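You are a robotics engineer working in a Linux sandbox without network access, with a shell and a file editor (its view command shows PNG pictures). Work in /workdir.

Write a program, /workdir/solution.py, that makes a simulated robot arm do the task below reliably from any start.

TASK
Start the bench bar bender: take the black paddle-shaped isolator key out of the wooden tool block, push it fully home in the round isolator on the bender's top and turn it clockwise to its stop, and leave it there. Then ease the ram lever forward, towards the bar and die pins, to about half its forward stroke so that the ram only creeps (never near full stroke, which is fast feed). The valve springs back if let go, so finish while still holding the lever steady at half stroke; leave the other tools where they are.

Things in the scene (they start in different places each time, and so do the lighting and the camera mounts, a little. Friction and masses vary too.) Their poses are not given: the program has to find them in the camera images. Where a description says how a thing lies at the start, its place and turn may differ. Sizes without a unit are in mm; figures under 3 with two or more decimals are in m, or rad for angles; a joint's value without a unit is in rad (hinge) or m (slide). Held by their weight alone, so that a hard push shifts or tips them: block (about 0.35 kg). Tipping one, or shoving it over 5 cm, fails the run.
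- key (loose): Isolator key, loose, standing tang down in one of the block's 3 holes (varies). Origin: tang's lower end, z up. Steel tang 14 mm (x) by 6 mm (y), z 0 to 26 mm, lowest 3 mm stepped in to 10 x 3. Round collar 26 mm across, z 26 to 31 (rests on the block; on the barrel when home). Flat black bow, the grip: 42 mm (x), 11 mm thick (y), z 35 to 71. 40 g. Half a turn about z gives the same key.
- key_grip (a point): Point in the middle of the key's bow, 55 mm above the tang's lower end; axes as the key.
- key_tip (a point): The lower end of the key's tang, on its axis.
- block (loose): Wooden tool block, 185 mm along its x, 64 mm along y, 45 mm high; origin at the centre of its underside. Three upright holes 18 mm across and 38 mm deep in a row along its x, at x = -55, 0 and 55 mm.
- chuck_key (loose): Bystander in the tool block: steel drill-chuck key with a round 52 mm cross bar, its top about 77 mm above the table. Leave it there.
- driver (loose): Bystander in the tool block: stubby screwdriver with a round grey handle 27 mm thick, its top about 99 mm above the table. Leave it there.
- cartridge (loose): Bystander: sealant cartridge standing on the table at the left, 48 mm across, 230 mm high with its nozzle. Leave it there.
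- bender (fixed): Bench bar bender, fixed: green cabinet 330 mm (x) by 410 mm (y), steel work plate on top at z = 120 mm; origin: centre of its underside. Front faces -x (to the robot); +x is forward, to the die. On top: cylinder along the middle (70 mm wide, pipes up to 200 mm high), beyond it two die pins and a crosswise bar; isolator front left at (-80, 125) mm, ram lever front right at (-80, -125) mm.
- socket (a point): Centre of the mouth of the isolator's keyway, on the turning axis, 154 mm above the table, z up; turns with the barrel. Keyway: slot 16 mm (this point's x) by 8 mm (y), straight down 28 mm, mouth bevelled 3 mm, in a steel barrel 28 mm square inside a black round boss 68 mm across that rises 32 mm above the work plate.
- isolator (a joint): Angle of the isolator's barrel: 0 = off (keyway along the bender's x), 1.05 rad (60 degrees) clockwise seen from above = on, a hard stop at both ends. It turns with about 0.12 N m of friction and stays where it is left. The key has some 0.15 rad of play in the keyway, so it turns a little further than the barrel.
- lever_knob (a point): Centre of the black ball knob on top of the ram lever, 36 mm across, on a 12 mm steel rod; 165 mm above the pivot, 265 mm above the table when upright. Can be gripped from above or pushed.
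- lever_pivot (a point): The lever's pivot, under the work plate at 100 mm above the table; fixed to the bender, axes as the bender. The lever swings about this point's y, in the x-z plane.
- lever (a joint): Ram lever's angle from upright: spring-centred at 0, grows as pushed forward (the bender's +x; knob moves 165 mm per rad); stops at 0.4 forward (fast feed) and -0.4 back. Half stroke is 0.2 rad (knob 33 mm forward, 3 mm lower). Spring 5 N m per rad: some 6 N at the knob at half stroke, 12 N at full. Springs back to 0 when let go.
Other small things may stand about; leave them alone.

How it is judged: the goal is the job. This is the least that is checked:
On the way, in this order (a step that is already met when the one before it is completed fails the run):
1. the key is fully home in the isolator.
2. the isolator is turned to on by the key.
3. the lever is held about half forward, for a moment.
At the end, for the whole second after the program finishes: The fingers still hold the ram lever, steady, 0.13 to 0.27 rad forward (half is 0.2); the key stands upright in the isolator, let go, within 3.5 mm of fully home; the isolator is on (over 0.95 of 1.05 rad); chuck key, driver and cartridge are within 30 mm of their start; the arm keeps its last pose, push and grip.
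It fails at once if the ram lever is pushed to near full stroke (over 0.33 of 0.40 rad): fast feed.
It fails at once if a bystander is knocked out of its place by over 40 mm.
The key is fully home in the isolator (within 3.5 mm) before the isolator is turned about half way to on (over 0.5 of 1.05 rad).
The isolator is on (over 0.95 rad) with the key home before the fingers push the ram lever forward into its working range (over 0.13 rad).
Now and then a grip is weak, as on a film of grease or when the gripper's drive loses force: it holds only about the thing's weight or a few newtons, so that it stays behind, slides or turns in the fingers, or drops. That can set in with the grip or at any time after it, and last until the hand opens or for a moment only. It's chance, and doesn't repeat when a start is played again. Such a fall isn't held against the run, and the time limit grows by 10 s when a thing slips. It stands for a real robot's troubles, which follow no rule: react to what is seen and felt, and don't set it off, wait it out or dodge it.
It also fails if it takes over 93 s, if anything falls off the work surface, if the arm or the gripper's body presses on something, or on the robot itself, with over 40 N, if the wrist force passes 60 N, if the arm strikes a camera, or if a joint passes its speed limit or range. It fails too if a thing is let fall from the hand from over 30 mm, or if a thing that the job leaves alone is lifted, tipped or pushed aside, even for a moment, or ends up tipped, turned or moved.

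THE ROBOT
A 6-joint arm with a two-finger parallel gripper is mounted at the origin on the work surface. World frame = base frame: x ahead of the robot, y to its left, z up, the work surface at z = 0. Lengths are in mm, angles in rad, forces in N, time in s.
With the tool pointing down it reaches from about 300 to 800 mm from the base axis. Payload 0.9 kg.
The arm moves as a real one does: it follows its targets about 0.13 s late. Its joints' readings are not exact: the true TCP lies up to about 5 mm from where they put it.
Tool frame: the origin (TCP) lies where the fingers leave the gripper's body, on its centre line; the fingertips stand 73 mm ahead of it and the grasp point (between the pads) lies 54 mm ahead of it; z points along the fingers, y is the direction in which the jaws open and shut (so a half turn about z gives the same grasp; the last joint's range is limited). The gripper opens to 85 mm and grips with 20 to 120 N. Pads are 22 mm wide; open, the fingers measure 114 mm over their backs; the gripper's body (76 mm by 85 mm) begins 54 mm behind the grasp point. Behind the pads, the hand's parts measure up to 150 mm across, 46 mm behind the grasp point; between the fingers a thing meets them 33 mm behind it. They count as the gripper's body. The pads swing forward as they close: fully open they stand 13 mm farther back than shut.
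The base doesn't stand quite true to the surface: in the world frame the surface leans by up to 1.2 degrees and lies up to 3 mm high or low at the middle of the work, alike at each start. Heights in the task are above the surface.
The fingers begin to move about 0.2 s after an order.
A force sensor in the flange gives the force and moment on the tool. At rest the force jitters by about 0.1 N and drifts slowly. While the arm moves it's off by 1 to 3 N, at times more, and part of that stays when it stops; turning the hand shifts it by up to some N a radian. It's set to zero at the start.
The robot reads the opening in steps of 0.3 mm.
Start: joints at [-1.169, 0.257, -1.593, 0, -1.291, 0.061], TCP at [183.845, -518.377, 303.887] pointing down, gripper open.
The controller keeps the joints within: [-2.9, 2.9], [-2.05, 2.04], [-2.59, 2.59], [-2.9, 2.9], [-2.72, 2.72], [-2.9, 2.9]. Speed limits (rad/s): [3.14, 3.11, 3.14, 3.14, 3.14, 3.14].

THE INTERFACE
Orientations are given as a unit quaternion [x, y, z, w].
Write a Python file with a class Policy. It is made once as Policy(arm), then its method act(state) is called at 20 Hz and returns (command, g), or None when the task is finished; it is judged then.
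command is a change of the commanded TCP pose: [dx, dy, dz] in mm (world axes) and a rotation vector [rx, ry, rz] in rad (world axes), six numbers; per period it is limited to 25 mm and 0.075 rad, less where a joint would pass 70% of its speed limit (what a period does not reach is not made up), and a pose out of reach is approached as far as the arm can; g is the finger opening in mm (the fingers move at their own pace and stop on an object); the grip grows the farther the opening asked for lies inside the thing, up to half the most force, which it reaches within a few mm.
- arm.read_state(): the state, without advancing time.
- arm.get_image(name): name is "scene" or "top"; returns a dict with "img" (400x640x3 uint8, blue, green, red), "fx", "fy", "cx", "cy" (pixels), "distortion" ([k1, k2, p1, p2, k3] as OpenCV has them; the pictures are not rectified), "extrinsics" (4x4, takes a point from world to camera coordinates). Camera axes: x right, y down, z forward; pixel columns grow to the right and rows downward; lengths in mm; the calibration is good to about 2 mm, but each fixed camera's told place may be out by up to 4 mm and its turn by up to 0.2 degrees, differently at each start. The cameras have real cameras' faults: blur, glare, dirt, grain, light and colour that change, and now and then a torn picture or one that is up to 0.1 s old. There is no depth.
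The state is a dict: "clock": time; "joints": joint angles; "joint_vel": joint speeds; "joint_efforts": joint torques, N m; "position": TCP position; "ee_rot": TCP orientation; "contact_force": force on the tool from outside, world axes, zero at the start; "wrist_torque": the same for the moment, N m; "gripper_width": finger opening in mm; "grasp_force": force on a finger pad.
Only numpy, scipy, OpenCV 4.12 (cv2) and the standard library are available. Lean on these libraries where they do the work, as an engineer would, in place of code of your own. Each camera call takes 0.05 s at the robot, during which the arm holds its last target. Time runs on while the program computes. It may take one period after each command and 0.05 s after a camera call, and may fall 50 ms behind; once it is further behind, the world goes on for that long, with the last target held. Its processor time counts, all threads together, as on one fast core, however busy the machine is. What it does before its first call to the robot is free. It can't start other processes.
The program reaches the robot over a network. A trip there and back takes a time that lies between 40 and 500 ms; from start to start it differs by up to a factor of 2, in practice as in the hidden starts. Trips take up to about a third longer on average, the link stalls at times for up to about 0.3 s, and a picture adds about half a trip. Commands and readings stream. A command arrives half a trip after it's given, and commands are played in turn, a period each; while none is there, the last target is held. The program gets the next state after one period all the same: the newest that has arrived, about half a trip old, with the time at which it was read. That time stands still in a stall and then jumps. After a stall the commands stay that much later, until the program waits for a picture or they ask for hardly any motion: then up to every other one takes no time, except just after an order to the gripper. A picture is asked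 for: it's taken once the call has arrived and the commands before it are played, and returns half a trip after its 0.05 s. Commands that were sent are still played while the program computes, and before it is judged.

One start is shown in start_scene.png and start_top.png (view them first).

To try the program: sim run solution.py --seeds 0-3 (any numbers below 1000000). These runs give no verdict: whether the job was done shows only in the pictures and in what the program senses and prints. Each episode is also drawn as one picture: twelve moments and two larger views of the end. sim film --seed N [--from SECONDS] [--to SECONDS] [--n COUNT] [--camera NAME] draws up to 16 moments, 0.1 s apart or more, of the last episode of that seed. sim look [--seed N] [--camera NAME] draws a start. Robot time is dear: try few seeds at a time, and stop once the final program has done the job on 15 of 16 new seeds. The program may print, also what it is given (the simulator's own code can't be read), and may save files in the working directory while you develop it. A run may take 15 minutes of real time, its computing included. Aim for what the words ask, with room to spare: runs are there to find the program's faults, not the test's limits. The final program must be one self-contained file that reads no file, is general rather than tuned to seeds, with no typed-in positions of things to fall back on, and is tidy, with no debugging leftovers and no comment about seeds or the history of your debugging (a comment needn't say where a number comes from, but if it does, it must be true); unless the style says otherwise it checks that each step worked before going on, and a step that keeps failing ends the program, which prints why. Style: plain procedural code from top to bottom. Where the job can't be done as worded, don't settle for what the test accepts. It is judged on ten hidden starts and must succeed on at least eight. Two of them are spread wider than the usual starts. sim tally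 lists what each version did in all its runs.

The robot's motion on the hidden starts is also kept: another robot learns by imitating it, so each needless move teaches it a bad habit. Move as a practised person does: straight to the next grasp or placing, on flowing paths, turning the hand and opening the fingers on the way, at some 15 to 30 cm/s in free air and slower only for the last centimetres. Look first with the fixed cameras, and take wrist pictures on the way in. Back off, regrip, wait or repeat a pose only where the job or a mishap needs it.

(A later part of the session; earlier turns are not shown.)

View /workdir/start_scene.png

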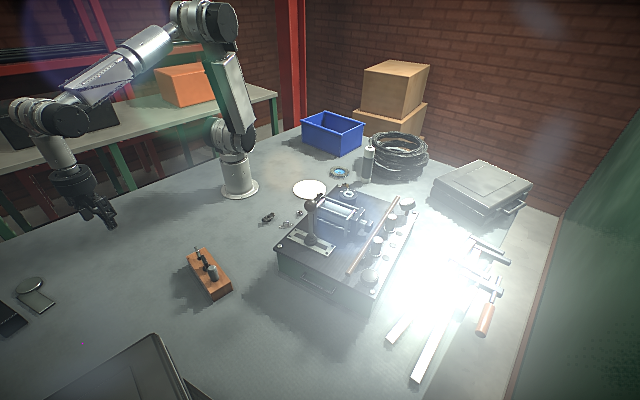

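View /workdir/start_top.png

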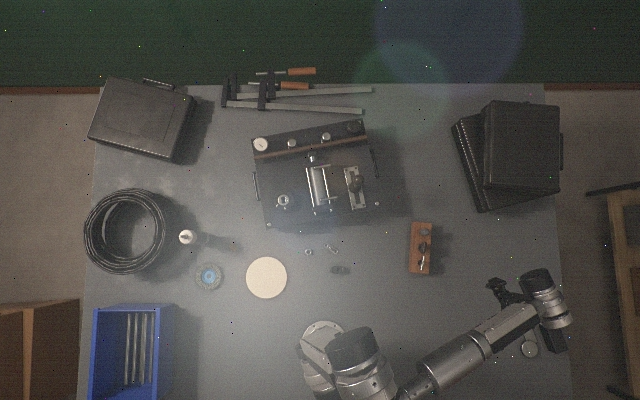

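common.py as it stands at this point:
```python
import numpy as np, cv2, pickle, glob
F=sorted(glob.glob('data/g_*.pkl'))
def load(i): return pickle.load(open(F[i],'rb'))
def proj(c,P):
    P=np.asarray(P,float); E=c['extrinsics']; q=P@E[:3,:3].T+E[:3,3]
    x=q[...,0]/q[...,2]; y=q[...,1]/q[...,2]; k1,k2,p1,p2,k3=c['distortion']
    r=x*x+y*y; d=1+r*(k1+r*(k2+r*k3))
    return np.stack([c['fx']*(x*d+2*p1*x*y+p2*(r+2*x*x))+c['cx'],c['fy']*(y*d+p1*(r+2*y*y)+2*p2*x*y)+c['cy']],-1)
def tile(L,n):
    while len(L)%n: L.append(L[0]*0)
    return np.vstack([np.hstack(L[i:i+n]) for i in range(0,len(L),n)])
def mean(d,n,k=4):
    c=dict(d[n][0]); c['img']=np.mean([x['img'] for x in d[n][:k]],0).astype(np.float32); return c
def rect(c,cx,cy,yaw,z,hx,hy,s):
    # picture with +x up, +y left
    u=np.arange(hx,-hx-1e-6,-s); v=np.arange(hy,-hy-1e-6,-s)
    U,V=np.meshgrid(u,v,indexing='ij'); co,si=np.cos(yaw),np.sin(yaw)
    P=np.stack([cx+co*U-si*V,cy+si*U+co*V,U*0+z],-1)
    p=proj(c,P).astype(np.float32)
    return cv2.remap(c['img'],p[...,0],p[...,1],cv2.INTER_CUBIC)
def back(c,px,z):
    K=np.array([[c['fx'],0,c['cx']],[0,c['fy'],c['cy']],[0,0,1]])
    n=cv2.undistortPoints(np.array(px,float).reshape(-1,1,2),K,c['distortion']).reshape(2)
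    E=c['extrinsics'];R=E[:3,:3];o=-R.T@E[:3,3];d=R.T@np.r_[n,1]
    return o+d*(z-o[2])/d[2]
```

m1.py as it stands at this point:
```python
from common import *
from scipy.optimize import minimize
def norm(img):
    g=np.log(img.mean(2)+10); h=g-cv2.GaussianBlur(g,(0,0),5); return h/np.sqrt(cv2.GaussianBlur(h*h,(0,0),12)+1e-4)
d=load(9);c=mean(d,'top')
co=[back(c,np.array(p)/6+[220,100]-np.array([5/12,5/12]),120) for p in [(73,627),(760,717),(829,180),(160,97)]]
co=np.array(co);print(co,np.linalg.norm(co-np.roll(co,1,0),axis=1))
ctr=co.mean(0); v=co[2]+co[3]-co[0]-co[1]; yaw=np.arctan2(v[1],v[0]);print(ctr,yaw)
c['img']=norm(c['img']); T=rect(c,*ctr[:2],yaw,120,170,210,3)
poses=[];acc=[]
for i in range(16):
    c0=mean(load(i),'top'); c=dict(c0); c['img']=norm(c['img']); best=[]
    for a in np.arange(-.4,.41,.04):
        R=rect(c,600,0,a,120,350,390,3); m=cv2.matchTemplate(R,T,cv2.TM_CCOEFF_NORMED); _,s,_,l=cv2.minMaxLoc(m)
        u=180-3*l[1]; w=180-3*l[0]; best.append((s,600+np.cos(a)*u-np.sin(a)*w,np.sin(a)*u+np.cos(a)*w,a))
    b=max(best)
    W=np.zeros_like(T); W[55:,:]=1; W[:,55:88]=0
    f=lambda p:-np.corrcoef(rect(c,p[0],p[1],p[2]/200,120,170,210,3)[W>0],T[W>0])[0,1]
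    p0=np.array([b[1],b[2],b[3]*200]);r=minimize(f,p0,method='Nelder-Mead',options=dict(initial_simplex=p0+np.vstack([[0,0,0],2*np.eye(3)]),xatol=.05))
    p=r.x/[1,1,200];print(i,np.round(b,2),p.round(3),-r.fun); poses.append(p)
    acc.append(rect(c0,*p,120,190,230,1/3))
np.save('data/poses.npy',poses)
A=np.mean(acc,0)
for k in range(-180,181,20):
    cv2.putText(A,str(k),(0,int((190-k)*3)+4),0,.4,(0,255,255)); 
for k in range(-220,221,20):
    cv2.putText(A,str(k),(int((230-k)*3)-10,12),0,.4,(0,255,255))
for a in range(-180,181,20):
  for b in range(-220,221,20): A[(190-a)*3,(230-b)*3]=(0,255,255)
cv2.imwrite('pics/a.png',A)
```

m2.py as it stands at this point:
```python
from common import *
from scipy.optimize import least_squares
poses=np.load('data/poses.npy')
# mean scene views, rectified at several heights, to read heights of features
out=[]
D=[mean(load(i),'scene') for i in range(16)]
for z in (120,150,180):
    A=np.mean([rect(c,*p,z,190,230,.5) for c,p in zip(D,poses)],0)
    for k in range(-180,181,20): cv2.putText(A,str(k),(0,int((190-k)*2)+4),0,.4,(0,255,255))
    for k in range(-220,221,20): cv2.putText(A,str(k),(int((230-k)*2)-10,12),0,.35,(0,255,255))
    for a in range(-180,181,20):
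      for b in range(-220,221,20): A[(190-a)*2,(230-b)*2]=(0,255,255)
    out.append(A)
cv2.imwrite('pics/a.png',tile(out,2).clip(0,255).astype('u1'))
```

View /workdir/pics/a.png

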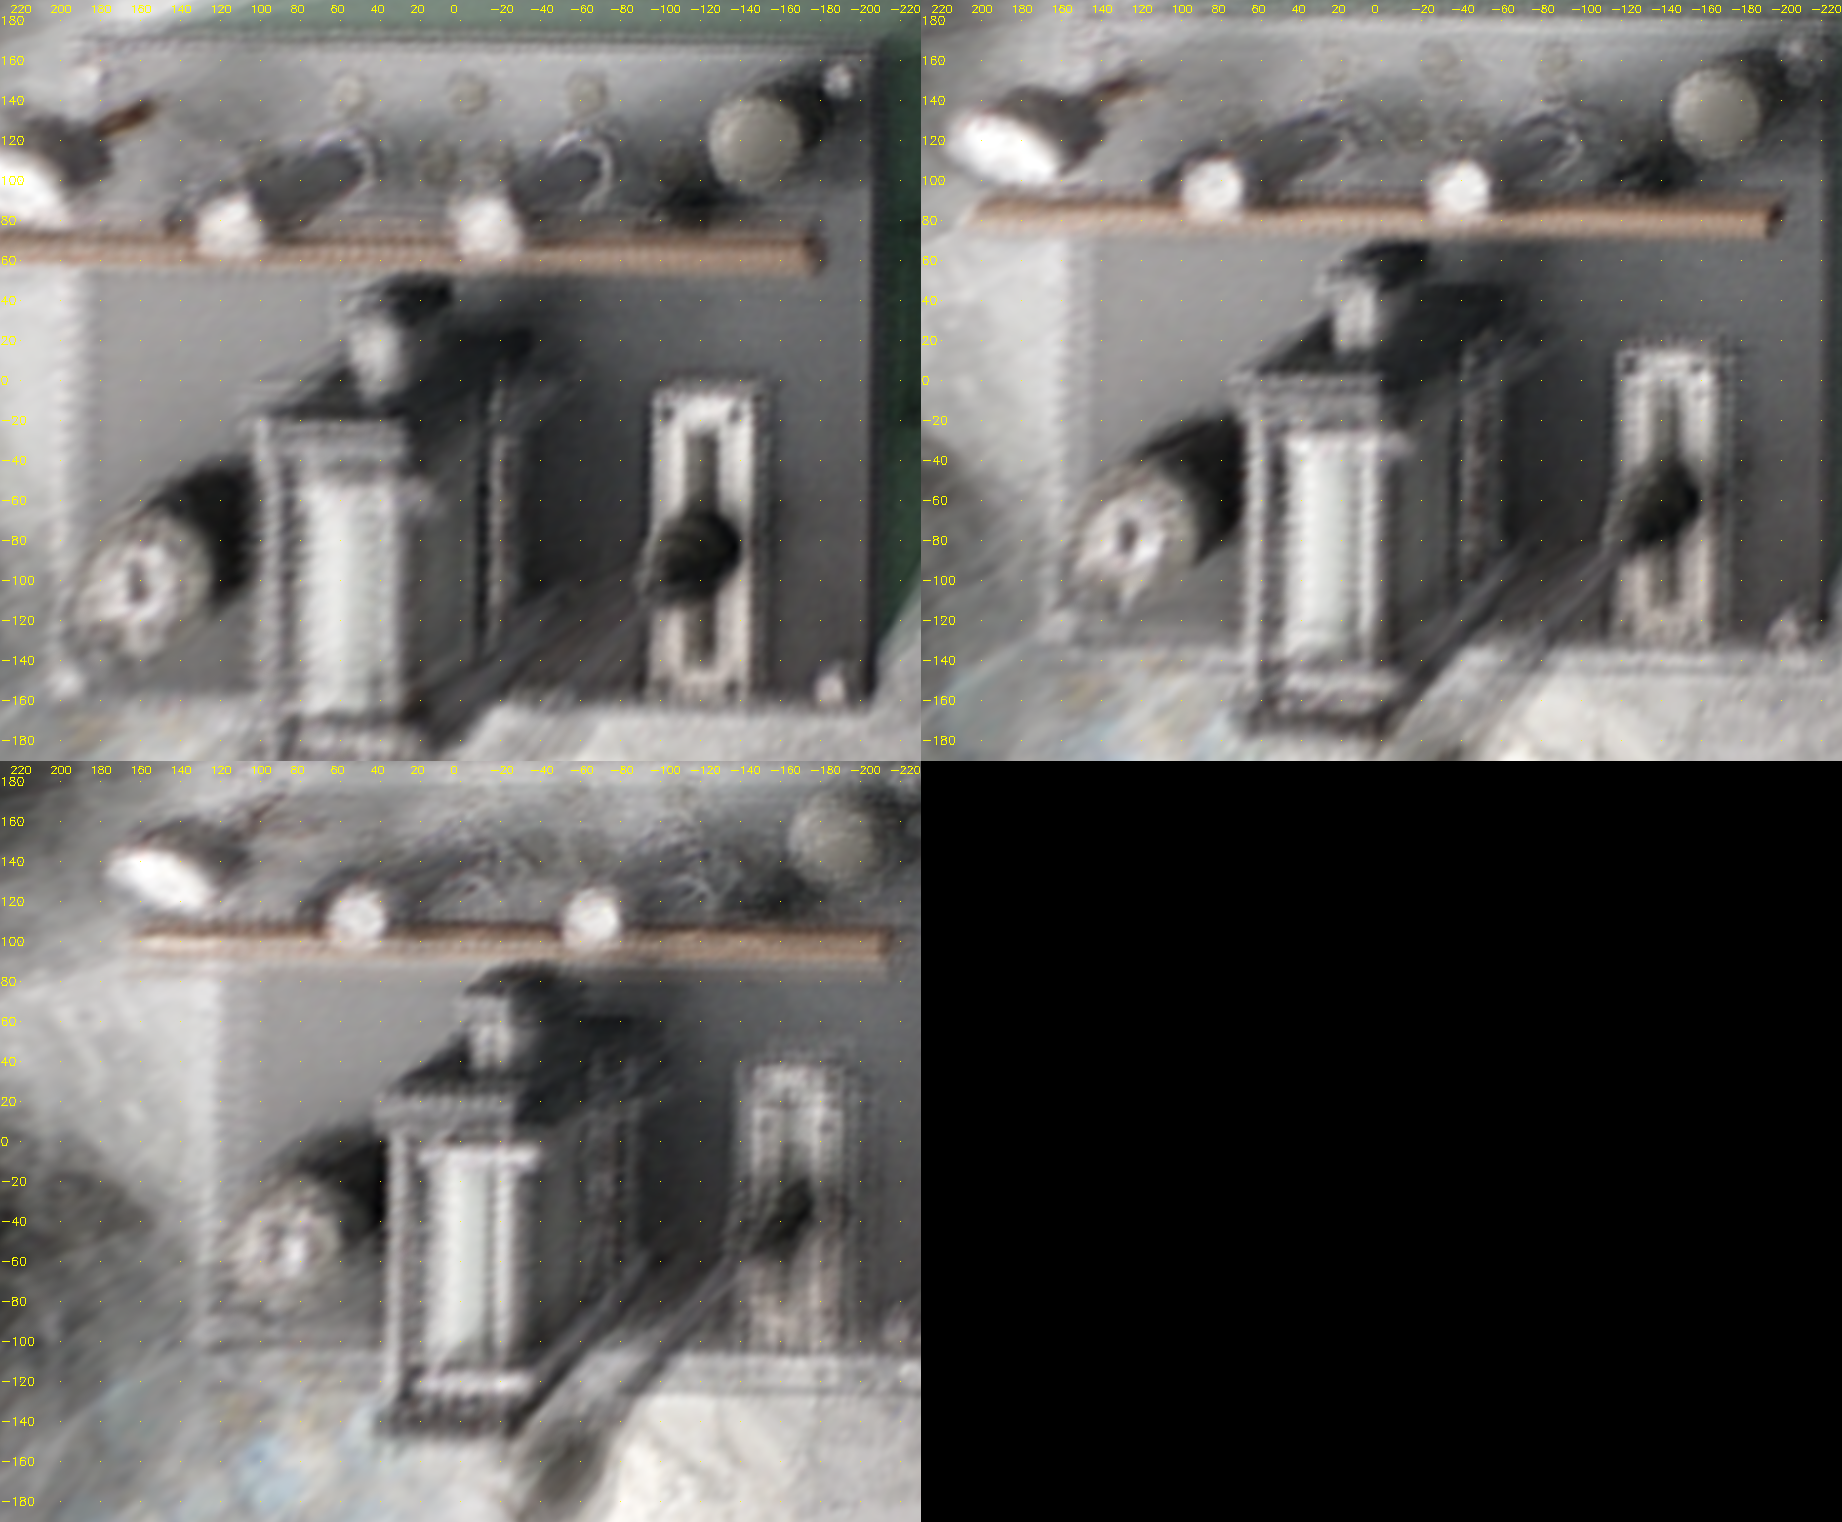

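```bash
cd /workdir; cat > vis.py <<'E'
import cv2
import numpy as np
from scipy.optimize import minimize
from scipy.spatial.transform import Rotation

TABLE = Rotation.from_rotvec([0.0, 0.0, 0.0])
TABLE_ORIGIN = np.array([0.0, 0.0, 0.0])
SOCKET = np.array([-80.0, 125.0, 154.0])
HOLES = (-55.0, 0.0, 55.0)
BLOCK = np.array([92.5, 32.0, 45.0])


def place(pose, points):
    """Points of a thing standing at pose (x, y, yaw), in the table frame."""
    c, s = np.cos(pose[2]), np.sin(pose[2])
    return np.asarray(points, float) @ np.array([[c, s, 0], [-s, c, 0], [0, 0, 1]]) + [pose[0], pose[1], 0]


def make_view(shots):
    view = dict(shots[0])
    img = np.median([s["img"] for s in shots], axis=0).astype(np.float32)
    ext = np.asarray(view["extrinsics"], float)
    view["rot"] = ext[:3, :3] @ TABLE.as_matrix()
    view["shift"] = ext[:3, :3] @ TABLE_ORIGIN + ext[:3, 3]
    view["eye"] = -view["rot"].T @ view["shift"]
    view["img"] = img
    grey = np.log(img.mean(axis=2) + 15)
    detail = grey - cv2.GaussianBlur(grey, (0, 0), 6)
    spread = np.sqrt(cv2.GaussianBlur(detail ** 2, (0, 0), 10)) + 0.02
    view["grey"] = grey
    view["light"] = cv2.GaussianBlur(detail / spread, (0, 0), 0.6)
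    red = cv2.GaussianBlur((img[..., 2] - 0.5 * img[..., 1] - 0.5 * img[..., 0]) / (img.mean(axis=2) + 20), (0, 0), 0.6)
    view["wood"] = red
    return view


def project(view, points):
    p = points @ view["rot"].T + view["shift"]
    x, y = p[..., 0] / p[..., 2], p[..., 1] / p[..., 2]
    k1, k2, p1, p2, k3 = view["distortion"]
    r = x * x + y * y
    d = 1 + r * (k1 + r * (k2 + r * k3))
    return np.stack([view["fx"] * (x * d + 2 * p1 * x * y + p2 * (r + 2 * x * x)) + view["cx"],
                     view["fy"] * (y * d + 2 * p2 * x * y + p1 * (r + 2 * y * y)) + view["cy"]], axis=-1)


def sample(view, layer, points):
    px = np.atleast_3d(project(view, points).T).T.astype(np.float32) if False else project(view, points).astype(np.float32)
    grid = px if px.ndim == 3 else px[None]
    return cv2.remap(view[layer], grid, None, cv2.INTER_CUBIC, borderMode=cv2.BORDER_REPLICATE).reshape(px.shape[:-1])


def rect_edge(x, y, z, hx, hy, sign, step=5.0):
    """Rows of (point, direction to the darker side) round a level rectangle; sign is +1 if it is bright."""
    rows = []
    for s in (-1, 1):
        rows += [[x + s * hx, y + v, z, s * sign, 0, 0] for v in np.linspace(-hy, hy, int(2 * hy / step) + 3)[1:-1]]
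        rows += [[x + u, y + s * hy, z, 0, s * sign, 0] for u in np.linspace(-hx, hx, int(2 * hx / step) + 3)[1:-1]]
    return np.array(rows, float)


def disc_edge(x, y, z, r, sign, step=3.0):
    a = np.linspace(0, 2 * np.pi, int(2 * np.pi * r / step), endpoint=False)
    c, s = np.cos(a), np.sin(a)
    return np.column_stack([x + r * c, y + r * s, z + 0 * a, sign * c, sign * s, 0 * a])


BENDER_EDGES = np.vstack(
    [rect_edge(-80, -125, 122, 75, 25, 1), rect_edge(-80, -125, 122, 58, 8, -1),
     disc_edge(*SOCKET, 19, 1, 2.0), rect_edge(*SOCKET, 10.5, 6, -1, 2.0)]
    + [disc_edge(110, y, 179, 14.5, 1) for y in (-60, 60)]
    + [disc_edge(x, y, 124, 7.5, 1) for x, y in ((-150, -190), (-150, 190), (150, -190))])
BENDER_OUTLINE = np.vstack([rect_edge(0, 0, 120, 165, 205, -1, 12.0), rect_edge(87, 0, 152, 8, 198, 1, 12.0)])


def edge_score(view, layer, pose, edges, scale, reach=2.5):
    sides = np.stack([edges[:, :3] - reach * edges[:, 3:], edges[:, :3] + reach * edges[:, 3:]])
    bright, dark = sample(view, layer, place(pose, sides))
    return np.tanh((bright - dark) / scale).mean()


def refine(score, pose, size=2.0):
    unit = np.array([1, 1, 0.01])[:len(pose)]
    simplex = np.vstack([np.zeros(len(pose)), size * np.eye(len(pose))])
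    fit = minimize(lambda d: -score(pose + d * unit), simplex[0], method="Nelder-Mead",
                   options={"initial_simplex": simplex, "xatol": 0.08, "fatol": 1e-3, "maxfev": 160})
    return pose + fit.x * unit, -fit.fun


def scan(view, layer, z, template, yaws, cell=4.0, count=3):
    """Best poses of a plan-view template (rows along x, columns along y) over the arm's reach."""
    xs, ys = np.arange(100, 1000, cell), np.arange(-750, 750, cell)
    plan = sample(view, layer, np.stack(np.meshgrid(xs, ys, [z], indexing="ij"), axis=-1)[:, :, 0])
    half = (template.shape[0] - 1) / 2
    found = []
    for yaw in yaws:
        turned = cv2.warpAffine(template, cv2.getRotationMatrix2D((half, half), np.degrees(yaw), 1), template.shape)
        _, best, _, (col, row) = cv2.minMaxLoc(cv2.matchTemplate(plan, turned, cv2.TM_CCORR))
        found.append((best, xs[row] + half * cell, ys[col] + half * cell, yaw))
    return [np.array(f[1:]) for f in sorted(found, reverse=True)[:count]]


def edge_template(edges, half, cell=4.0):
    template = np.zeros((2 * half + 1, 2 * half + 1), np.float32)
    for sign in (1, -1):
        cells = np.rint((edges[:, :2] - sign * cell * edges[:, 3:5]) / cell).astype(int) + half
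        np.add.at(template, (cells[:, 0], cells[:, 1]), sign)
    return cv2.GaussianBlur(template, (0, 0), 0.8)


def shift_search(score, pose, span=10.0, step=2.5):
    offsets = np.arange(-span, span + 0.1, step)
    return max((pose + [dx, dy, 0] for dx in offsets for dy in offsets), key=score)


def find_bender(top, scene):
    edges = np.vstack([BENDER_EDGES, BENDER_OUTLINE])
    top_score = lambda p: edge_score(top, "light", p, edges, 2.0)
    guesses = scan(top, "light", 135, edge_template(edges, 66), np.arange(-0.6, 0.61, 0.05), count=2)
    top_pose, top_fit = max((refine(top_score, shift_search(top_score, g, 5)) for g in guesses), key=lambda f: f[1])
    scene_score = lambda p: edge_score(scene, "light", p, BENDER_EDGES, 2.0, 3.0)
    scene_pose, scene_fit = refine(scene_score, shift_search(scene_score, top_pose, 12.5))
    return top_pose, top_fit, scene_pose, scene_fit


def outline(view, pose, corners, step=5.0):
    """Edge rows round the silhouette of a convex thing with the given corners, as view sees it."""
    hull = cv2.convexHull(project(view, place(pose, corners)).astype(np.float32), returnPoints=False)[:, 0]
    eye = place((0, 0, -pose[2]), view["eye"] - [pose[0], pose[1], 0])
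    rows = []
    for a, b in zip(corners[hull], corners[np.roll(hull, 1)]):
        out = np.cross(b - a, a - eye)
        out *= np.sign(out @ (a - corners.mean(axis=0))) / np.linalg.norm(out)
        rows += [np.r_[p, out] for p in np.linspace(a, b, int(np.linalg.norm(b - a) / step) + 3)[1:-1]]
    return np.array(rows)


def box(hx, hy, low, high):
    return np.array([[x, y, z] for x in (-hx, hx) for y in (-hy, hy) for z in (low, high)], float)


def find_block(top, scene):
    corners = box(92.5, 32, 0, 45)
    template = np.zeros((61, 61), np.float32)
    template[30 - 27:30 + 28, 30 - 13:30 + 14] = -1
    template[30 - 23:30 + 24, 30 - 8:30 + 9] = 1
    template[30 - 18:30 + 19, 30 - 2:30 + 3] = 0
    template[template < 0] *= (template > 0).sum() / (template < 0).sum()
    def fit(view, pose, span):
        edges = outline(view, pose, corners)
        score = lambda p: edge_score(view, "wood", p, edges, 0.4, 3.0)
        return refine(score, shift_search(score, pose, span))
    guesses = scan(top, "wood", 35, template, np.arange(-1.5, 1.6, 0.13), count=2)
    top_pose, top_fit = max((fit(top, g, 5) for g in guesses), key=lambda f: f[1])
    scene_pose, scene_fit = fit(scene, top_pose, 12.5)
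    return top_pose, top_fit, scene_pose, scene_fit
E
cat > t1.py <<'E'
from common import load,tile,F
from vis import *
import time,sys
cv2.setNumThreads(1)
np.set_printoptions(precision=1,suppress=True,linewidth=200)
L=[];R=[]
for i in range(len(F)):
    d=load(i);t=time.process_time();top=make_view(d['top'][:3]);sc=make_view(d['scene'][:3])
    t1=time.process_time();a,fa,b,fb=find_bender(top,sc);t2=time.process_time();c,fc,e,fe=find_block(top,sc);t3=time.process_time()
    print(i,'%.2f %.2f %.2f'%(t1-t,t2-t1,t3-t2),a*[1,1,57.3],'%.2f %.2f'%(fa,fb),(b-a)*[1,1,57.3],'|',c*[1,1,57.3],'%.2f %.2f'%(fc,fe),(e-c)*[1,1,57.3])
    R.append(np.r_[(b-a)*[1,1,57.3],(e-c)*[1,1,57.3]])
print(np.mean(R,0),np.std(R,0))
E
python3 t1.py
```

```text
0 0.06 0.05 0.03 [605.  138.8  10.2] 0.40 0.29 [11.  -7.8 -0.8] | [ 476.8 -411.8   -4.4] 0.45 0.89 [ 5.7 -4.6  0.1]
1 0.05 0.05 0.03 [616.3  53.6 -11.2] 0.48 0.40 [ 3.3 -0.  -0.7] | [ 560.  -324.3   -7.8] 0.41 0.82 [-1.6  3.3 -1.2]
2 0.06 0.05 0.04 [632.8 117.6  -5. ] 0.48 0.30 [ 5.  -3.1 -0.7] | [ 254.6 -386.2   38.6] 0.23 0.33 [ 19.6 -10.7  -0.7]
3 0.05 0.05 0.04 [642.3  83.4  -9.7] 0.49 0.39 [ 2.9 -1.3 -0.8] | [ 502.6 -294.9   12.9] 0.40 0.78 [-4.   3.8 -1.4]
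4 0.05 0.05 0.04 [585.1  57.9  -9.4] 0.51 0.49 [-1.3 -0.7 -0.6] | [ 427.4 -214.5   -0.3] 0.52 0.87 [-5.9  3.2 -2.4]
5 0.05 0.05 0.04 [567.6  46.6   1.8] 0.52 0.38 [ 4.4  0.2 -0.8] | [ 251.1 -389.7   47. ] 0.23 0.34 [27.6 -5.  -9. ]
6 0.06 0.05 0.04 [607.8  61.6  -2.7] 0.49 0.14 [-0.3 -6.9 -0.5] | [ 552.8 -358.1  -11.7] 0.45 0.70 [-4.5  1.3  0.3]
7 0.05 0.05 0.04 [587.8 136.8   6.5] 0.51 0.20 [11.6 -1.4 -0.5] | [ 544.9 -397.7  -24.9] 0.43 0.75 [4.6 1.7 0.5]
8 0.06 0.05 0.04 [641.6  58.4   6.3] 0.46 0.46 [-2.4 -3.4 -0.7] | [ 480.  -268.9   14. ] 0.38 0.82 [-7.4  1.9 -0.3]
9 0.05 0.05 0.04 [614.2 127.7  -6.2] 0.51 0.32 [ 5.8 -0.8 -1.4] | [ 473.7 -361.8  -16.1] 0.43 0.81 [-7.8  6.6 -0.2]
10 0.05 0.05 0.04 [566.8  82.1 -10.9] 0.44 0.45 [ 7.1 -8.1 -0.6] | [ 449.1 -347.9  -36.5] 0.29 0.81 [ 1.1 -2.3 -0.2]
11 0.06 0.05 0.03 [641.7  48.4  -8. ] 0.46 0.38 [ 9.6 -1.6 -0.9] | [ 403.7 -402.    19.6] 0.43 0.80 [ 2.9  4.2 -1.4]
12 0.06 0.05 0.03 [641.5 127.7  -5.6] 0.46 0.29 [ 0.7 -9.  -0.9] | [ 392.2 -279.7   -9.2] 0.36 0.71 [-5.6  0.2 -1.3]
13 0.05 0.05 0.03 [582.5 138.8  -7.4] 0.48 0.31 [ 10.1 -10.7  -1.1] | [ 545.9 -294.2    6.4] 0.47 0.75 [ 6.1 -4.5 -0.6]
14 0.05 0.05 0.04 [635.2  68.    8.3] 0.47 0.45 [ 0.6 -1.5 -0.8] | [ 263.7 -393.1   24.6] 0.25 0.27 [18.1 -8.3  3.8]
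15 0.05 0.05 0.03 [622.6 119.4 -10.4] 0.46 0.37 [ 6.2 -4.9 -1.2] | [ 435.5 -302.2  -25.3] 0.39 0.86 [1.8 3.5 0.3]
[ 4.7 -3.8 -0.8  3.2 -0.4 -0.9] [ 4.3  3.5  0.2 10.1  4.8  2.5]
```

```bash
cd /workdir; python3 - <<'E'
s=open('vis.py').read()
a=s.index('    found = []\n'); b=s.index('def edge_template')
s=s[:a]+'''    fits = [cv2.matchTemplate(plan, cv2.warpAffine(template, cv2.getRotationMatrix2D((half, half), np.degrees(yaw), 1),
                                                   template.shape), cv2.TM_CCORR) for yaw in yaws]
    best, turn = np.max(fits, axis=0), np.argmax(fits, axis=0)
    found = []
    for _ in range(count):
        col, row = cv2.minMaxLoc(best)[3]
        found.append(np.array([xs[row] + half * cell, ys[col] + half * cell, yaws[turn[row, col]]]))
        cv2.circle(best, (col, row), int(60 / cell), -1e9, -1)
    return found


'''+s[b:]
s=s.replace("np.arange(-1.5, 1.6, 0.13), count=2","np.arange(-1.5, 1.6, 0.13), count=4").replace('    px = np.atleast_3d(project(view, points).T).T.astype(np.float32) if False else project','    px = project')
open('vis.py','w').write(s)
E
cat > t2.py <<'E'
from common import load,tile,F
import vis
from vis import *
np.set_printoptions(precision=2,suppress=True,linewidth=200)
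D=[load(i) for i in range(len(F))]
def ev(p):
    vis.TABLE=Rotation.from_rotvec([p[0]/1000,p[1]/1000,0]); vis.TABLE_ORIGIN=np.array([500,0,p[2]])-vis.TABLE.apply([500,0,0])
    R=[];S=[]
    for d in D:
        top=make_view(d['top'][:3]);sc=make_view(d['scene'][:3])
        a,fa,b,fb=find_bender(top,sc);c,fc,e,fe=find_block(top,sc)
        R.append(np.r_[(b-a)*[1,1,57.3],(e-c)*[1,1,57.3]]);S.append([fa,fb,fc,fe])
    print(p,np.mean(R,0),np.std(R,0),np.mean(S,0)*10,flush=True); return np.array(R)
for p in [(0,0,0),(10,0,0),(-10,0,0),(0,10,0),(0,-10,0),(0,0,3)]: ev(p)
E
python3 t2.py
```

```text
(0, 0, 0) [ 4.66 -3.8  -0.8  -1.5   1.54 -0.38] [4.29 3.47 0.24 4.39 3.28 0.87] [4.76 3.51 4.11 7.93]
(10, 0, 0) [ 4.65 -3.15 -0.88 -4.02  3.22 -0.4 ] [4.49 3.3  0.3  4.27 3.33 0.81] [4.71 3.12 4.1  7.91]
(-10, 0, 0) [ 4.23 -3.33 -0.63  1.01 -0.26 -0.43] [4.18 3.51 0.27 4.74 3.26 0.9 ] [4.79 3.85 4.13 7.91]
(0, 10, 0) [ 3.72 -2.69 -0.68 -1.32  1.46 -0.18] [4.27 3.48 0.25 4.4  3.23 0.82] [4.8  3.69 4.11 7.91]
(0, -10, 0) [ 5.54 -4.4  -0.94 -1.62  1.55 -0.6 ] [4.28 3.32 0.21 4.64 3.41 0.9 ] [4.69 3.28 4.11 7.93]
(0, 0, 3) [ 7.07 -5.82 -0.75  0.7  -0.08 -0.42] [4.42 3.26 0.2  4.54 3.28 0.91] [4.61 3.21 4.13 7.9 ]
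```

```bash
cd /workdir; sed -i 's/^for p in \[(0,0,0).*/for p in [(-10,10,0),(-15,15,0),(-20,10,0),(-10,20,0),(-15,15,-2),(-20,20,-2),(-10,15,-2)]: R=ev(p)\nprint(ev((-14,14,-1)))/' t2.py; python3 t2.py
```

```text
(-10, 10, 0) [ 3.3  -2.6  -0.46  1.17 -0.29 -0.17] [4.26 3.6  0.24 4.69 3.19 0.77] [4.84 4.05 4.13 7.89]
(-15, 15, 0) [ 2.52 -1.97 -0.23  2.42 -1.11 -0.12] [4.18 3.6  0.23 4.79 3.2  0.83] [4.87 4.17 4.13 7.85]
(-20, 10, 0) [ 2.69 -2.18 -0.22  3.68 -1.92 -0.15] [4.08 3.55 0.26 5.04 3.25 0.85] [4.87 4.11 4.14 7.84]
(-10, 20, 0) [ 2.46 -1.69 -0.24  1.28 -0.35 -0.  ] [4.32 3.61 0.21 4.66 3.24 0.82] [4.86 4.09 4.13 7.86]
(-15, 15, -2) [ 0.92 -0.3  -0.22  1.03 -0.09 -0.11] [4.03 3.63 0.21 4.76 3.24 0.86] [4.93 4.29 4.13 7.88]
(-20, 20, -2) [ 0.19  0.36  0.01  2.34 -0.99  0.01] [4.   3.62 0.24 4.9  3.22 0.85] [4.95 4.26 4.13 7.84]
(-10, 15, -2) [ 1.16 -0.48 -0.32 -0.25  0.76 -0.13] [4.1  3.72 0.21 4.66 3.29 0.77] [4.91 4.25 4.12 7.9 ]
(-14, 14, -1) [ 1.83 -1.24 -0.28  1.49 -0.43 -0.13] [4.1  3.65 0.21 4.82 3.27 0.84] [4.9  4.22 4.13 7.88]
[[ 7.54 -6.13 -0.3   9.26 -7.25  0.08]
 [ 0.73  2.59 -0.02  0.51  1.47 -1.42]
 [ 1.88 -1.35 -0.23  2.39 -3.56  0.69]
 [-0.07  1.77 -0.2  -1.71  2.03 -1.15]
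 [-3.58  1.52 -0.06 -2.89  1.46 -1.99]
 [ 2.78  1.19 -0.27  2.63  3.42  0.51]
 [-2.41  0.52 -0.63 -2.08 -0.19  0.29]
 [ 8.46 -0.02 -0.01  8.38 -0.09  0.73]
 [-4.77 -0.93 -0.21 -5.09  0.38  0.33]
 [ 2.66  2.97 -0.61 -4.55  4.23  0.48]
 [ 4.61 -5.7  -0.08  4.37 -4.3   0.09]
 [ 6.53  1.14 -0.1   7.45  1.44 -0.6 ]
 [-3.02 -6.7  -0.38 -1.68 -2.79 -1.15]
 [ 7.   -9.52 -0.53  7.31 -6.12  0.06]
 [-1.94  0.87 -0.21 -4.96  1.3   0.91]
 [ 2.91 -2.02 -0.59  4.55  1.61  0.11]]
```

```bash
cd /workdir; python3 - <<'E'
s=open('vis.py').read()
s=s.replace('''TABLE = Rotation.from_rotvec([0.0, 0.0, 0.0])
TABLE_ORIGIN = np.array([0.0, 0.0, 0.0])''','''TABLE = Rotation.from_rotvec([-0.013, 0.016, 0.0])
TABLE_ORIGIN = np.array([0.0, 0.0, 5.5])''')
s+='''

def find_key(views, poses):
    """Which hole holds the black paddle, and how it is turned in the block."""
    bow = np.array([[x, y, z] for x in np.linspace(-17, 17, 9) for y in (-3, 0, 3) for z in (70, 80, 88)], float)
    bow_corners = box(21, 5.5, 54, 90)
    shade = np.array([[np.median(sample(v, "grey", place(p, bow + [x, 0, 0]))) for x in HOLES] for v, p in zip(views, poses)])
    total = shade[0] + 0.4 * shade[1]
    hole = HOLES[total.argmin()]
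    keys = [np.r_[place(p, [hole, 0, 0])[:2], p[2]] for p in poses]
    turns = np.arange(-0.6, 0.61, 0.04)
    def contrast(view, key, turn):
        pose = key + [0, 0, turn]
        return -edge_score(view, "grey", pose, outline(view, pose, bow_corners, 4.0), 0.6, 3.0)
    sc = np.array([[contrast(v, k, t) for t in turns] for v, k in zip(views, keys)])
    return hole, shade, turns[sc.argmax(1)], turns[sc.sum(0).argmax()], sc.sum(0).max()
'''
open('vis.py','w').write(s)
E
cat > t3.py <<'E'
from common import load,tile,F
from vis import *
np.set_printoptions(precision=2,suppress=True,linewidth=200)
L=[]
for i in range(len(F)):
    d=load(i);top=make_view(d['top'][:3]);sc=make_view(d['scene'][:3])
    c,fc,e,fe=find_block(top,sc); h,sh,t2,t,s=find_key((top,sc),(c,e)); print(i,h,(sh-sh.min(1)[:,None]).ravel(),t2,'%.2f %.2f'%(t,s))
    for v,p in((top,c),(sc,e)):
        k=np.r_[place(p,[h,0,0])[:2],p[2]+t]; x,y=project(v,place(p,[[0,0,50]]))[0].astype(int)
        im=cv2.resize(v['img'][y-36:y+36,x-36:x+36],None,fx=4,fy=4,interpolation=cv2.INTER_CUBIC).clip(0,255).astype('u1')
        for pp,co in((p,box(92.5,32,0,45)),(k,box(21,5.5,54,90))):
            for q in project(v,place(pp,outline(v,pp,co)[:,:3])): cv2.circle(im,tuple(((q-[x-36,y-36]+.5)*4).astype(int)),1,(0,255,0),-1)
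        L.append(im)
cv2.imwrite('pics/a.png',tile(L,6))
E
python3 t3.py
```

View /workdir/pics/a.png

```text
0 -55.0 [0.   0.53 0.55 0.   1.14 0.96] [ 0.04 -0.12] -0.12 0.74
1 55.0 [0.62 0.55 0.   0.1  1.01 0.  ] [-0.24 -0.12] -0.16 0.77
2 -55.0 [0.   0.36 0.22 0.   0.92 0.81] [-0.12 -0.04] -0.04 0.94
3 0.0 [0.39 0.   0.42 1.6  0.   0.89] [-0.24 -0.24] -0.24 0.74
4 0.0 [0.44 0.   0.79 0.47 0.   0.98] [ 0.4  -0.32] -0.32 0.32
5 -55.0 [0.   0.45 0.51 0.   0.28 0.84] [0.   0.04] 0.04 0.87
6 0.0 [0.76 0.   0.58 0.04 0.   0.96] [ 0.04 -0.44] -0.36 0.63
7 -55.0 [0.   0.78 0.68 0.   0.18 0.94] [-0.2   0.44] -0.04 0.71
8 55.0 [0.63 0.41 0.   1.13 1.27 0.  ] [-0.44 -0.32] -0.32 0.58
9 -55.0 [0.   0.48 0.44 0.   0.11 1.38] [-0.12 -0.12] -0.12 0.85
10 55.0 [0.47 0.54 0.   0.   0.92 0.28] [-0.12  0.  ] -0.04 0.71
11 -55.0 [0.   0.39 0.36 0.   0.92 1.54] [ 0.2  -0.16] -0.20 0.71
12 0.0 [0.43 0.   0.76 0.98 0.   1.37] [ 0.12 -0.48] -0.48 0.61
13 -55.0 [0.   0.86 0.73 0.   1.09 0.96] [ 0.   -0.04] -0.04 1.04
14 -55.0 [0.   0.62 0.53 0.   1.06 0.83] [-0.16 -0.44] -0.28 0.65
15 -55.0 [0.   0.53 0.48 0.   0.8  0.99] [0.36 0.12] 0.12 0.78
```

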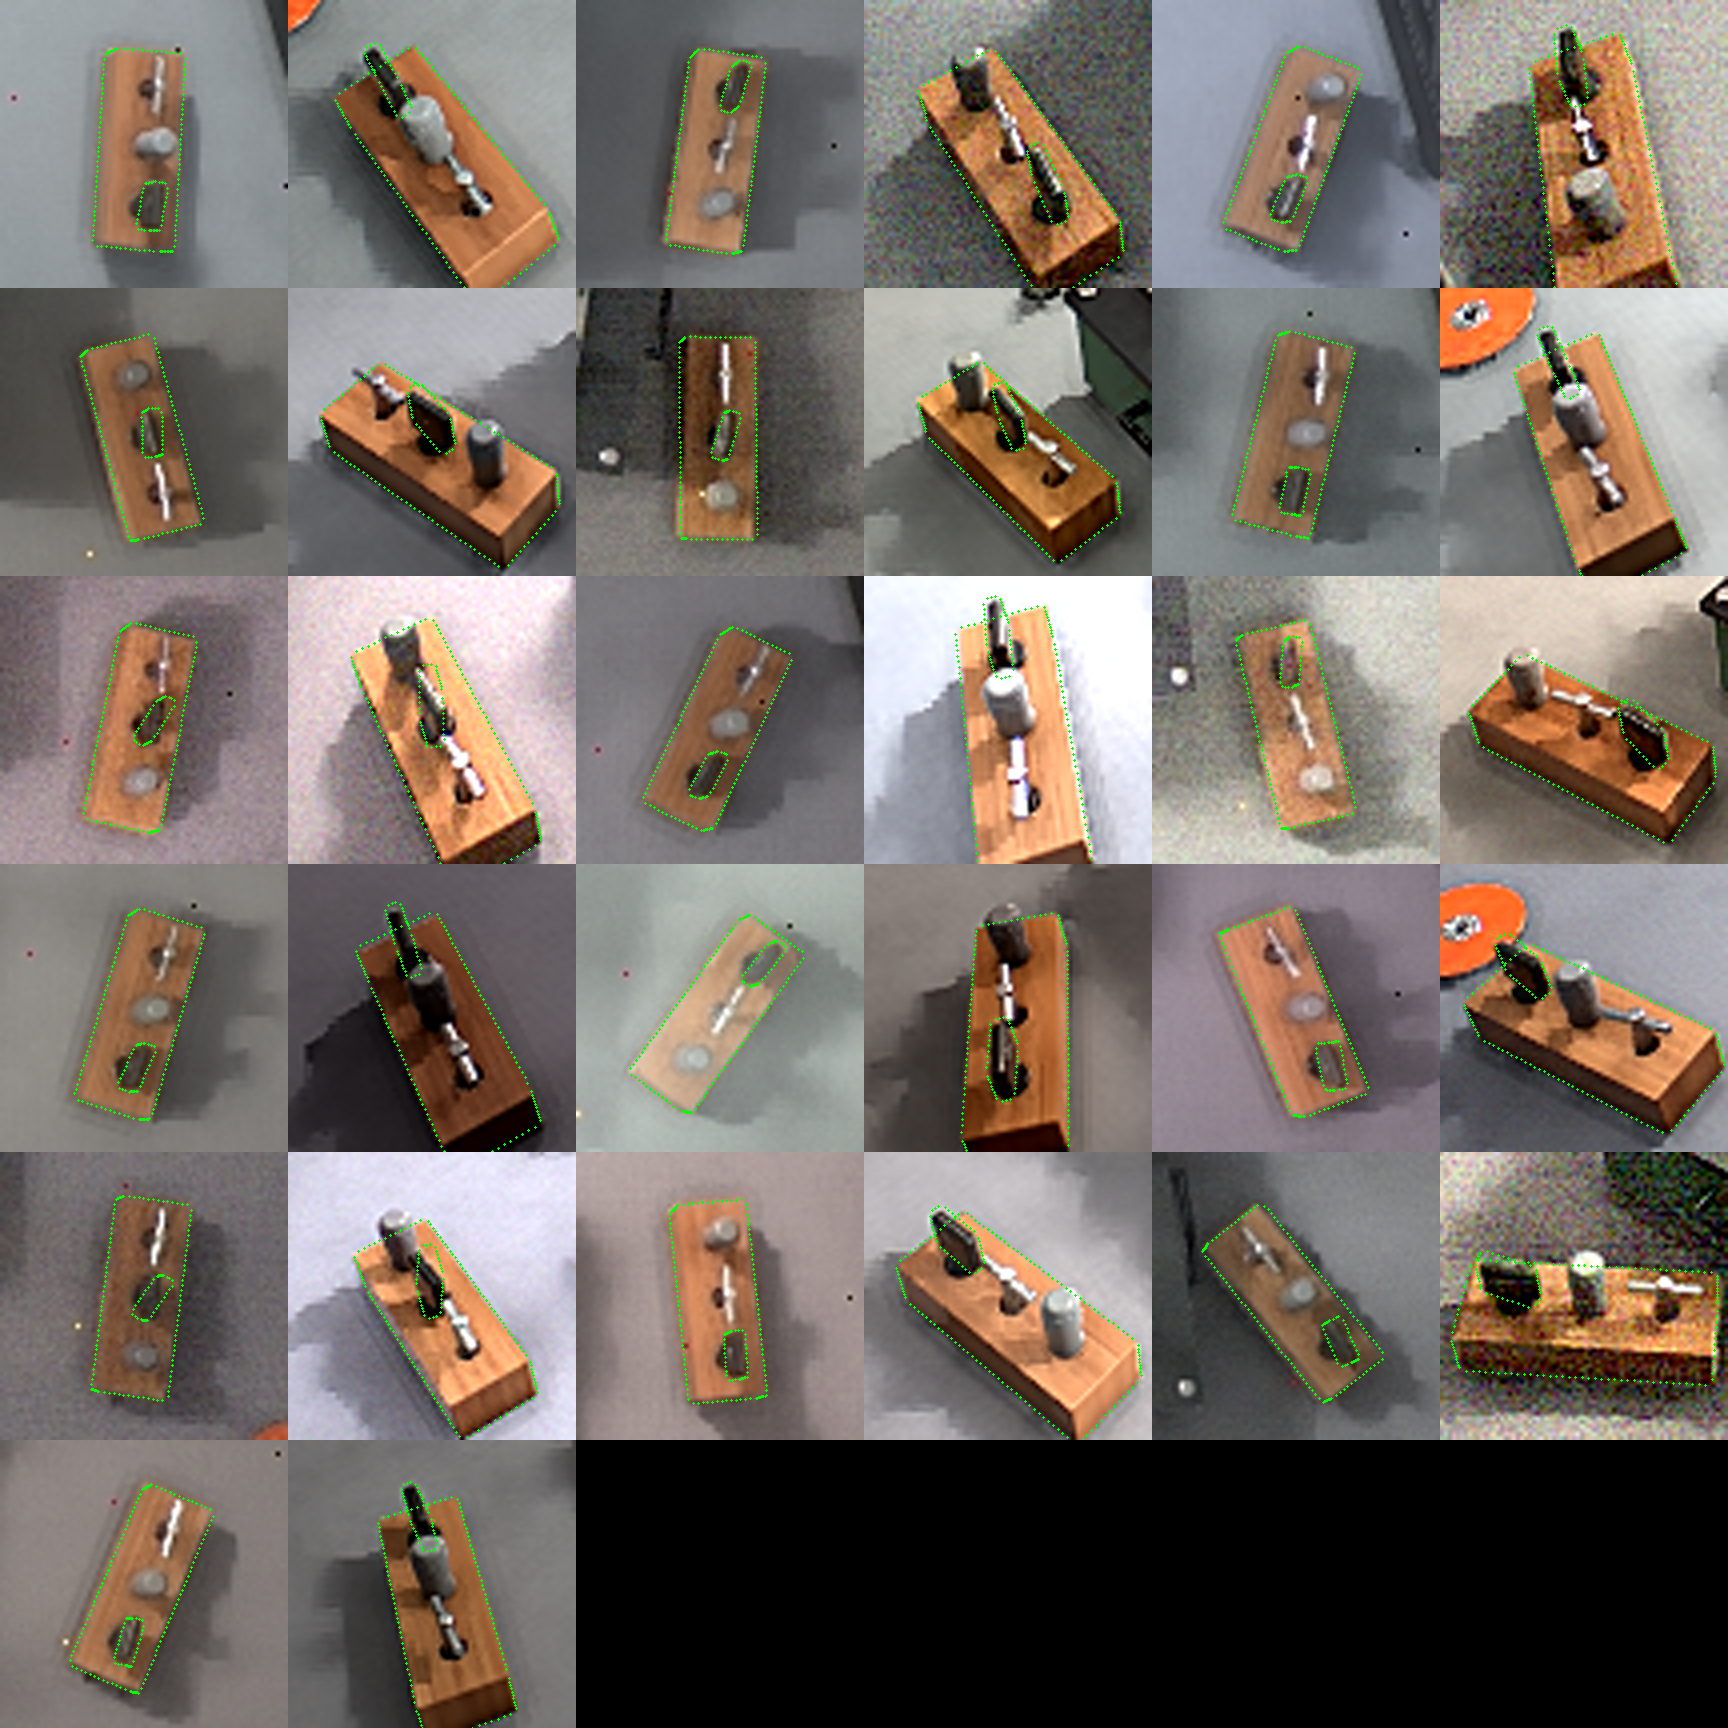

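```bash
cd /workdir; cat > mot1.py <<'E'

import pickle, time
from scipy.interpolate import BSpline
from scipy.ndimage import gaussian_filter1d
PERIOD = 0.05
DOWN = Rotation.from_rotvec([np.pi, 0, 0])
LOG={'rows':[],'pics':[],'info':{}}

def facing(yaw):
    return Rotation.from_rotvec([0, 0, yaw]) * DOWN

def sense(bot, state):
    rot = TABLE.inv() * Rotation.from_quat(state["ee_rot"])
    bot.update(clock=state["clock"], at=TABLE.inv().apply(state["position"] - TABLE_ORIGIN) + rot.apply([0, 0, 54]),
               force=TABLE.inv().apply(state["contact_force"]), torque=TABLE.inv().apply(state["wrist_torque"]),
               width=state["gripper_width"], squeeze=state["grasp_force"], at_rot=rot)

def step(bot, pos=None, rot=None):
    pos = bot["pos"] if pos is None else np.array(pos, float)
    rot = bot["rot"] if rot is None else rot
    move = pos - rot.apply([0, 0, 54]) - bot["pos"] + bot["rot"].apply([0, 0, 54])
    turn = (rot * bot["rot"].inv()).as_rotvec()
    bot.update(pos=pos, rot=rot)
    sense(bot, (yield np.r_[TABLE.apply(move), TABLE.apply(turn)], bot["opening"]))
    LOG['rows'].append((bot.get('tag',''),np.r_[bot['clock'],bot['pos'],bot['at'],bot['force'],bot['torque'],bot['width'],bot['squeeze'],bot['opening'],bot['rot'].as_euler('xyz')[2],bot['at_rot'].as_euler('xyz')[2]]))

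def hold(bot, seconds):
    for _ in range(round(seconds / PERIOD)):
        yield from step(bot)

def plan(points, speed, accel=700.0, slow_in=0.0, slow_out=0.0, creep=60.0):
    points = np.array(points, float)
    degree = min(2, len(points) - 1)
    knots = np.r_[[0] * degree, np.linspace(0, 1, len(points) - degree + 1), [1] * degree]
    curve = BSpline(knots, points, degree)(np.linspace(0, 1, 400))
    along = np.r_[0, np.cumsum(np.linalg.norm(np.diff(curve, axis=0), axis=1))]
    s, ds = np.linspace(0, max(along[-1], 1e-3), 200, retstep=True)
    curve = np.column_stack([np.interp(s, along, c) for c in curve.T])
    bend = np.linalg.norm(np.gradient(np.gradient(curve, ds, axis=0), ds, axis=0), axis=1)
    cap = np.minimum(speed, np.sqrt(1.5 * accel / (bend + 1e-6)))
    cap[(s < slow_in) | (s > s[-1] - slow_out)] = creep
    cap[[0, -1]] = 0
    v = np.sqrt(np.min(cap ** 2 + 2 * accel * np.abs(s[:, None] - s), axis=1))
    t = np.r_[0, np.cumsum(2 * ds / (v[1:] + v[:-1]))]
    ticks = np.arange(-1, np.ceil(t[-1] / PERIOD) + 3) * PERIOD
    done = gaussian_filter1d(np.interp(ticks, t, s), 1.0, mode="nearest", radius=2)
    return np.column_stack([np.interp(done, s, c) for c in curve.T])

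def glide(bot, points, rot=None, speed=250.0, turn=(0.0, 0.85), **kw):
    path = plan([bot["pos"], *points], speed, **kw)
    start = bot["rot"]
    swing = np.zeros(3) if rot is None else (rot * start.inv()).as_rotvec()
    for i, pos in enumerate(path):
        u = np.clip(((i + 1) / len(path) - turn[0]) / (turn[1] - turn[0]), 0, 1)
        yield from step(bot, pos, Rotation.from_rotvec(swing * u * u * (3 - 2 * u)) * start)

def look(arm, name, count):
    shots=[arm.get_image(name) for _ in range(count)]
    LOG['pics'].append((len(LOG['rows']),name,shots))
    return make_view(shots)
UP=np.array([0,0,1.0])
def job(arm, state):
    bot = {"opening": 85.0}
    sense(bot, state)
    bot.update(pos=bot["at"], rot=bot["at_rot"])
    top, scene = look(arm, "top", 3), look(arm, "scene", 3)
    a, fa, b, fb = find_bender(top, scene)
    c, fc, e, fe = find_block(top, scene)
    hole = find_key((top, scene), (c, e))[0]
    w=np.array([.3,.3,0])
    bender = a + w*(b - a); block = c + w*(e - c)
    LOG['info'].update(a=a,b=b,c=c,e=e,hole=hole,bender=bender,block=block)
    grip = place(block, [hole, 0, 19 + 57])
    bot["opening"] = 38.0; bot['tag']='reach'
    yield from glide(bot, [[*grip[:2], 200], grip+50*UP, grip], facing(block[2]), slow_out=20)
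    bot["opening"] = 0.0; bot['tag']='close'
    yield from hold(bot, 1.2)
    socket = place(bender, SOCKET); knob = place(bender, [-80, -125, 265])
    hover = socket + (57 + 14) * UP
    bot['tag']='carry'
    yield from glide(bot, [grip+60*UP,[*grip[:2], 380], [*knob[:2],380], [*hover[:2],370], hover+30*UP, hover], facing(bender[2]), turn=(.2,.8), slow_in=25)
    bot['tag']='hover'
    yield from hold(bot, .5)
    look(arm,'scene',3); look(arm,'top',1)
    yield from hold(bot, .3)
    zero=bot['force']; bot['tag']='down'
    while bot['pos'][2]>154+57-26-8:
        f=bot['force']-zero
        if f[2]>15: break
        yield from step(bot,bot['pos']+np.r_[np.clip(.03*(f[:2]-np.clip(f[:2],-1.5,1.5)),-.3,.3),-.3])
    bot['tag']='stop'
    yield from hold(bot, .6)
    if bot['at'][2]<154+57-16:
        yield from step(bot,bot['pos']+UP)
        bot['tag']='turn'
        for k in range(80):
            f=bot['force']-zero
            if bot['torque'][2]>.7: break
            yield from step(bot,bot['pos']+np.r_[np.clip(.03*(f[:2]-np.clip(f[:2],-1.5,1.5)),-.3,.3),0],facing(bender[2]-min(k*.02,1.35)))
        yield from hold(bot, .5)
        look(arm,'scene',2)
        bot['tag']='open';bot['opening']=60
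        yield from hold(bot, .7)
        bot['tag']='tolever';p=bot['pos']
        yield from glide(bot,[p+50*UP,[*p[:2],345],[*knob[:2],345],knob+30*UP,knob],facing(bender[2]-np.pi/2),turn=(.25,.8),slow_out=15)
        bot['tag']='close2';bot['opening']=20
        yield from hold(bot, 1)
        bot['tag']='push'
        yield from glide(bot,[place(bender,[-80+33,-125,262])],speed=30)
        yield from hold(bot, 1)
        look(arm,'scene',2);look(arm,'top',1)

class Policy:
    def __init__(self, arm):
        self.arm, self.steps = arm, None
    def act(self, state):
        try:
            if self.steps is None:
                self.steps = job(self.arm, state)
                return next(self.steps)
            return self.steps.send(state)
        except StopIteration:
            n='data/r_%d.pkl'%time.time_ns();print(n,LOG['info'])
            pickle.dump(LOG,open(n,'wb'))
            return None
E
cat vis.py mot1.py > dev1.py; sim run dev1.py --seeds 0-1
cat > show.py <<'E'
import pickle,sys,numpy as np
L=pickle.load(open(sys.argv[1],'rb'));st=int(sys.argv[2]);tags=sys.argv[3:]
for i,(t,r) in enumerate(L['rows']):
    if i%st==0 and (not tags or t in tags): print('%-7s %5.2f cmd %6.1f %6.1f %6.1f err %5.1f %5.1f %5.1f F %5.1f %5.1f %5.1f T %5.2f %5.2f %5.2f w %4.1f sq %4.1f o %2.0f yaw %.2f %.2f'%(t,*r[:4],*(r[4:7]-r[1:4]),*r[7:]))
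E
```

```text
seed 0: ran (17.72 s, 0.15 s of it while the program computed)
  peaks (forces smoothed over 0.04 s; joint_speed as a share of its limit): {'wrist_N': 21.49, 'joint_speed': 0.17}
  printed:
    data/r_1799217569428276662.pkl {'a': array([ 6.15110249e+02,  5.18055055e+01, -1.96476414e-01]), 'b': array([ 6.14710700e+02,  5.59483112e+01, -1.94803455e-01]), 'c': array([ 5.59699355e+02, -3.24313939e+02, -1.35627923e-01]), 'e': array([ 5.59260103e+02, -3.21693503e+02, -1.54643473e-01]), 'hole': 55.0, 'bender': array([ 6.14990384e+02,  5.30483472e+01, -1.96476414e-01]), 'block': array([ 5.59567580e+02, -3.23527808e+02, -1.35627923e-01])}
seed 1: ran (16.79 s, 0.14 s of it while the program computed)
  peaks (forces smoothed over 0.04 s; joint_speed as a share of its limit): {'wrist_N': 16.76, 'joint_speed': 0.18}
  printed:
    data/r_1799217569794711324.pkl {'a': array([6.03751792e+02, 1.37453267e+02, 1.78316095e-01]), 'b': array([6.09802848e+02, 1.32561746e+02, 1.73414261e-01]), 'c': array([ 4.76605835e+02, -4.10842577e+02, -8.00951812e-02]), 'e': array([ 4.84375553e+02, -4.17171601e+02, -7.36404165e-02]), 'hole': -55.0, 'bender': array([6.05567109e+02, 1.35985811e+02, 1.78316095e-01]), 'block': array([ 4.78936750e+02, -4.12741284e+02, -8.00951812e-02])}
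seed 0 drawn, picture: /workdir/pics/film_18_0.png
seed 1 drawn, picture: /workdir/pics/film_18_1.png
2 run
```

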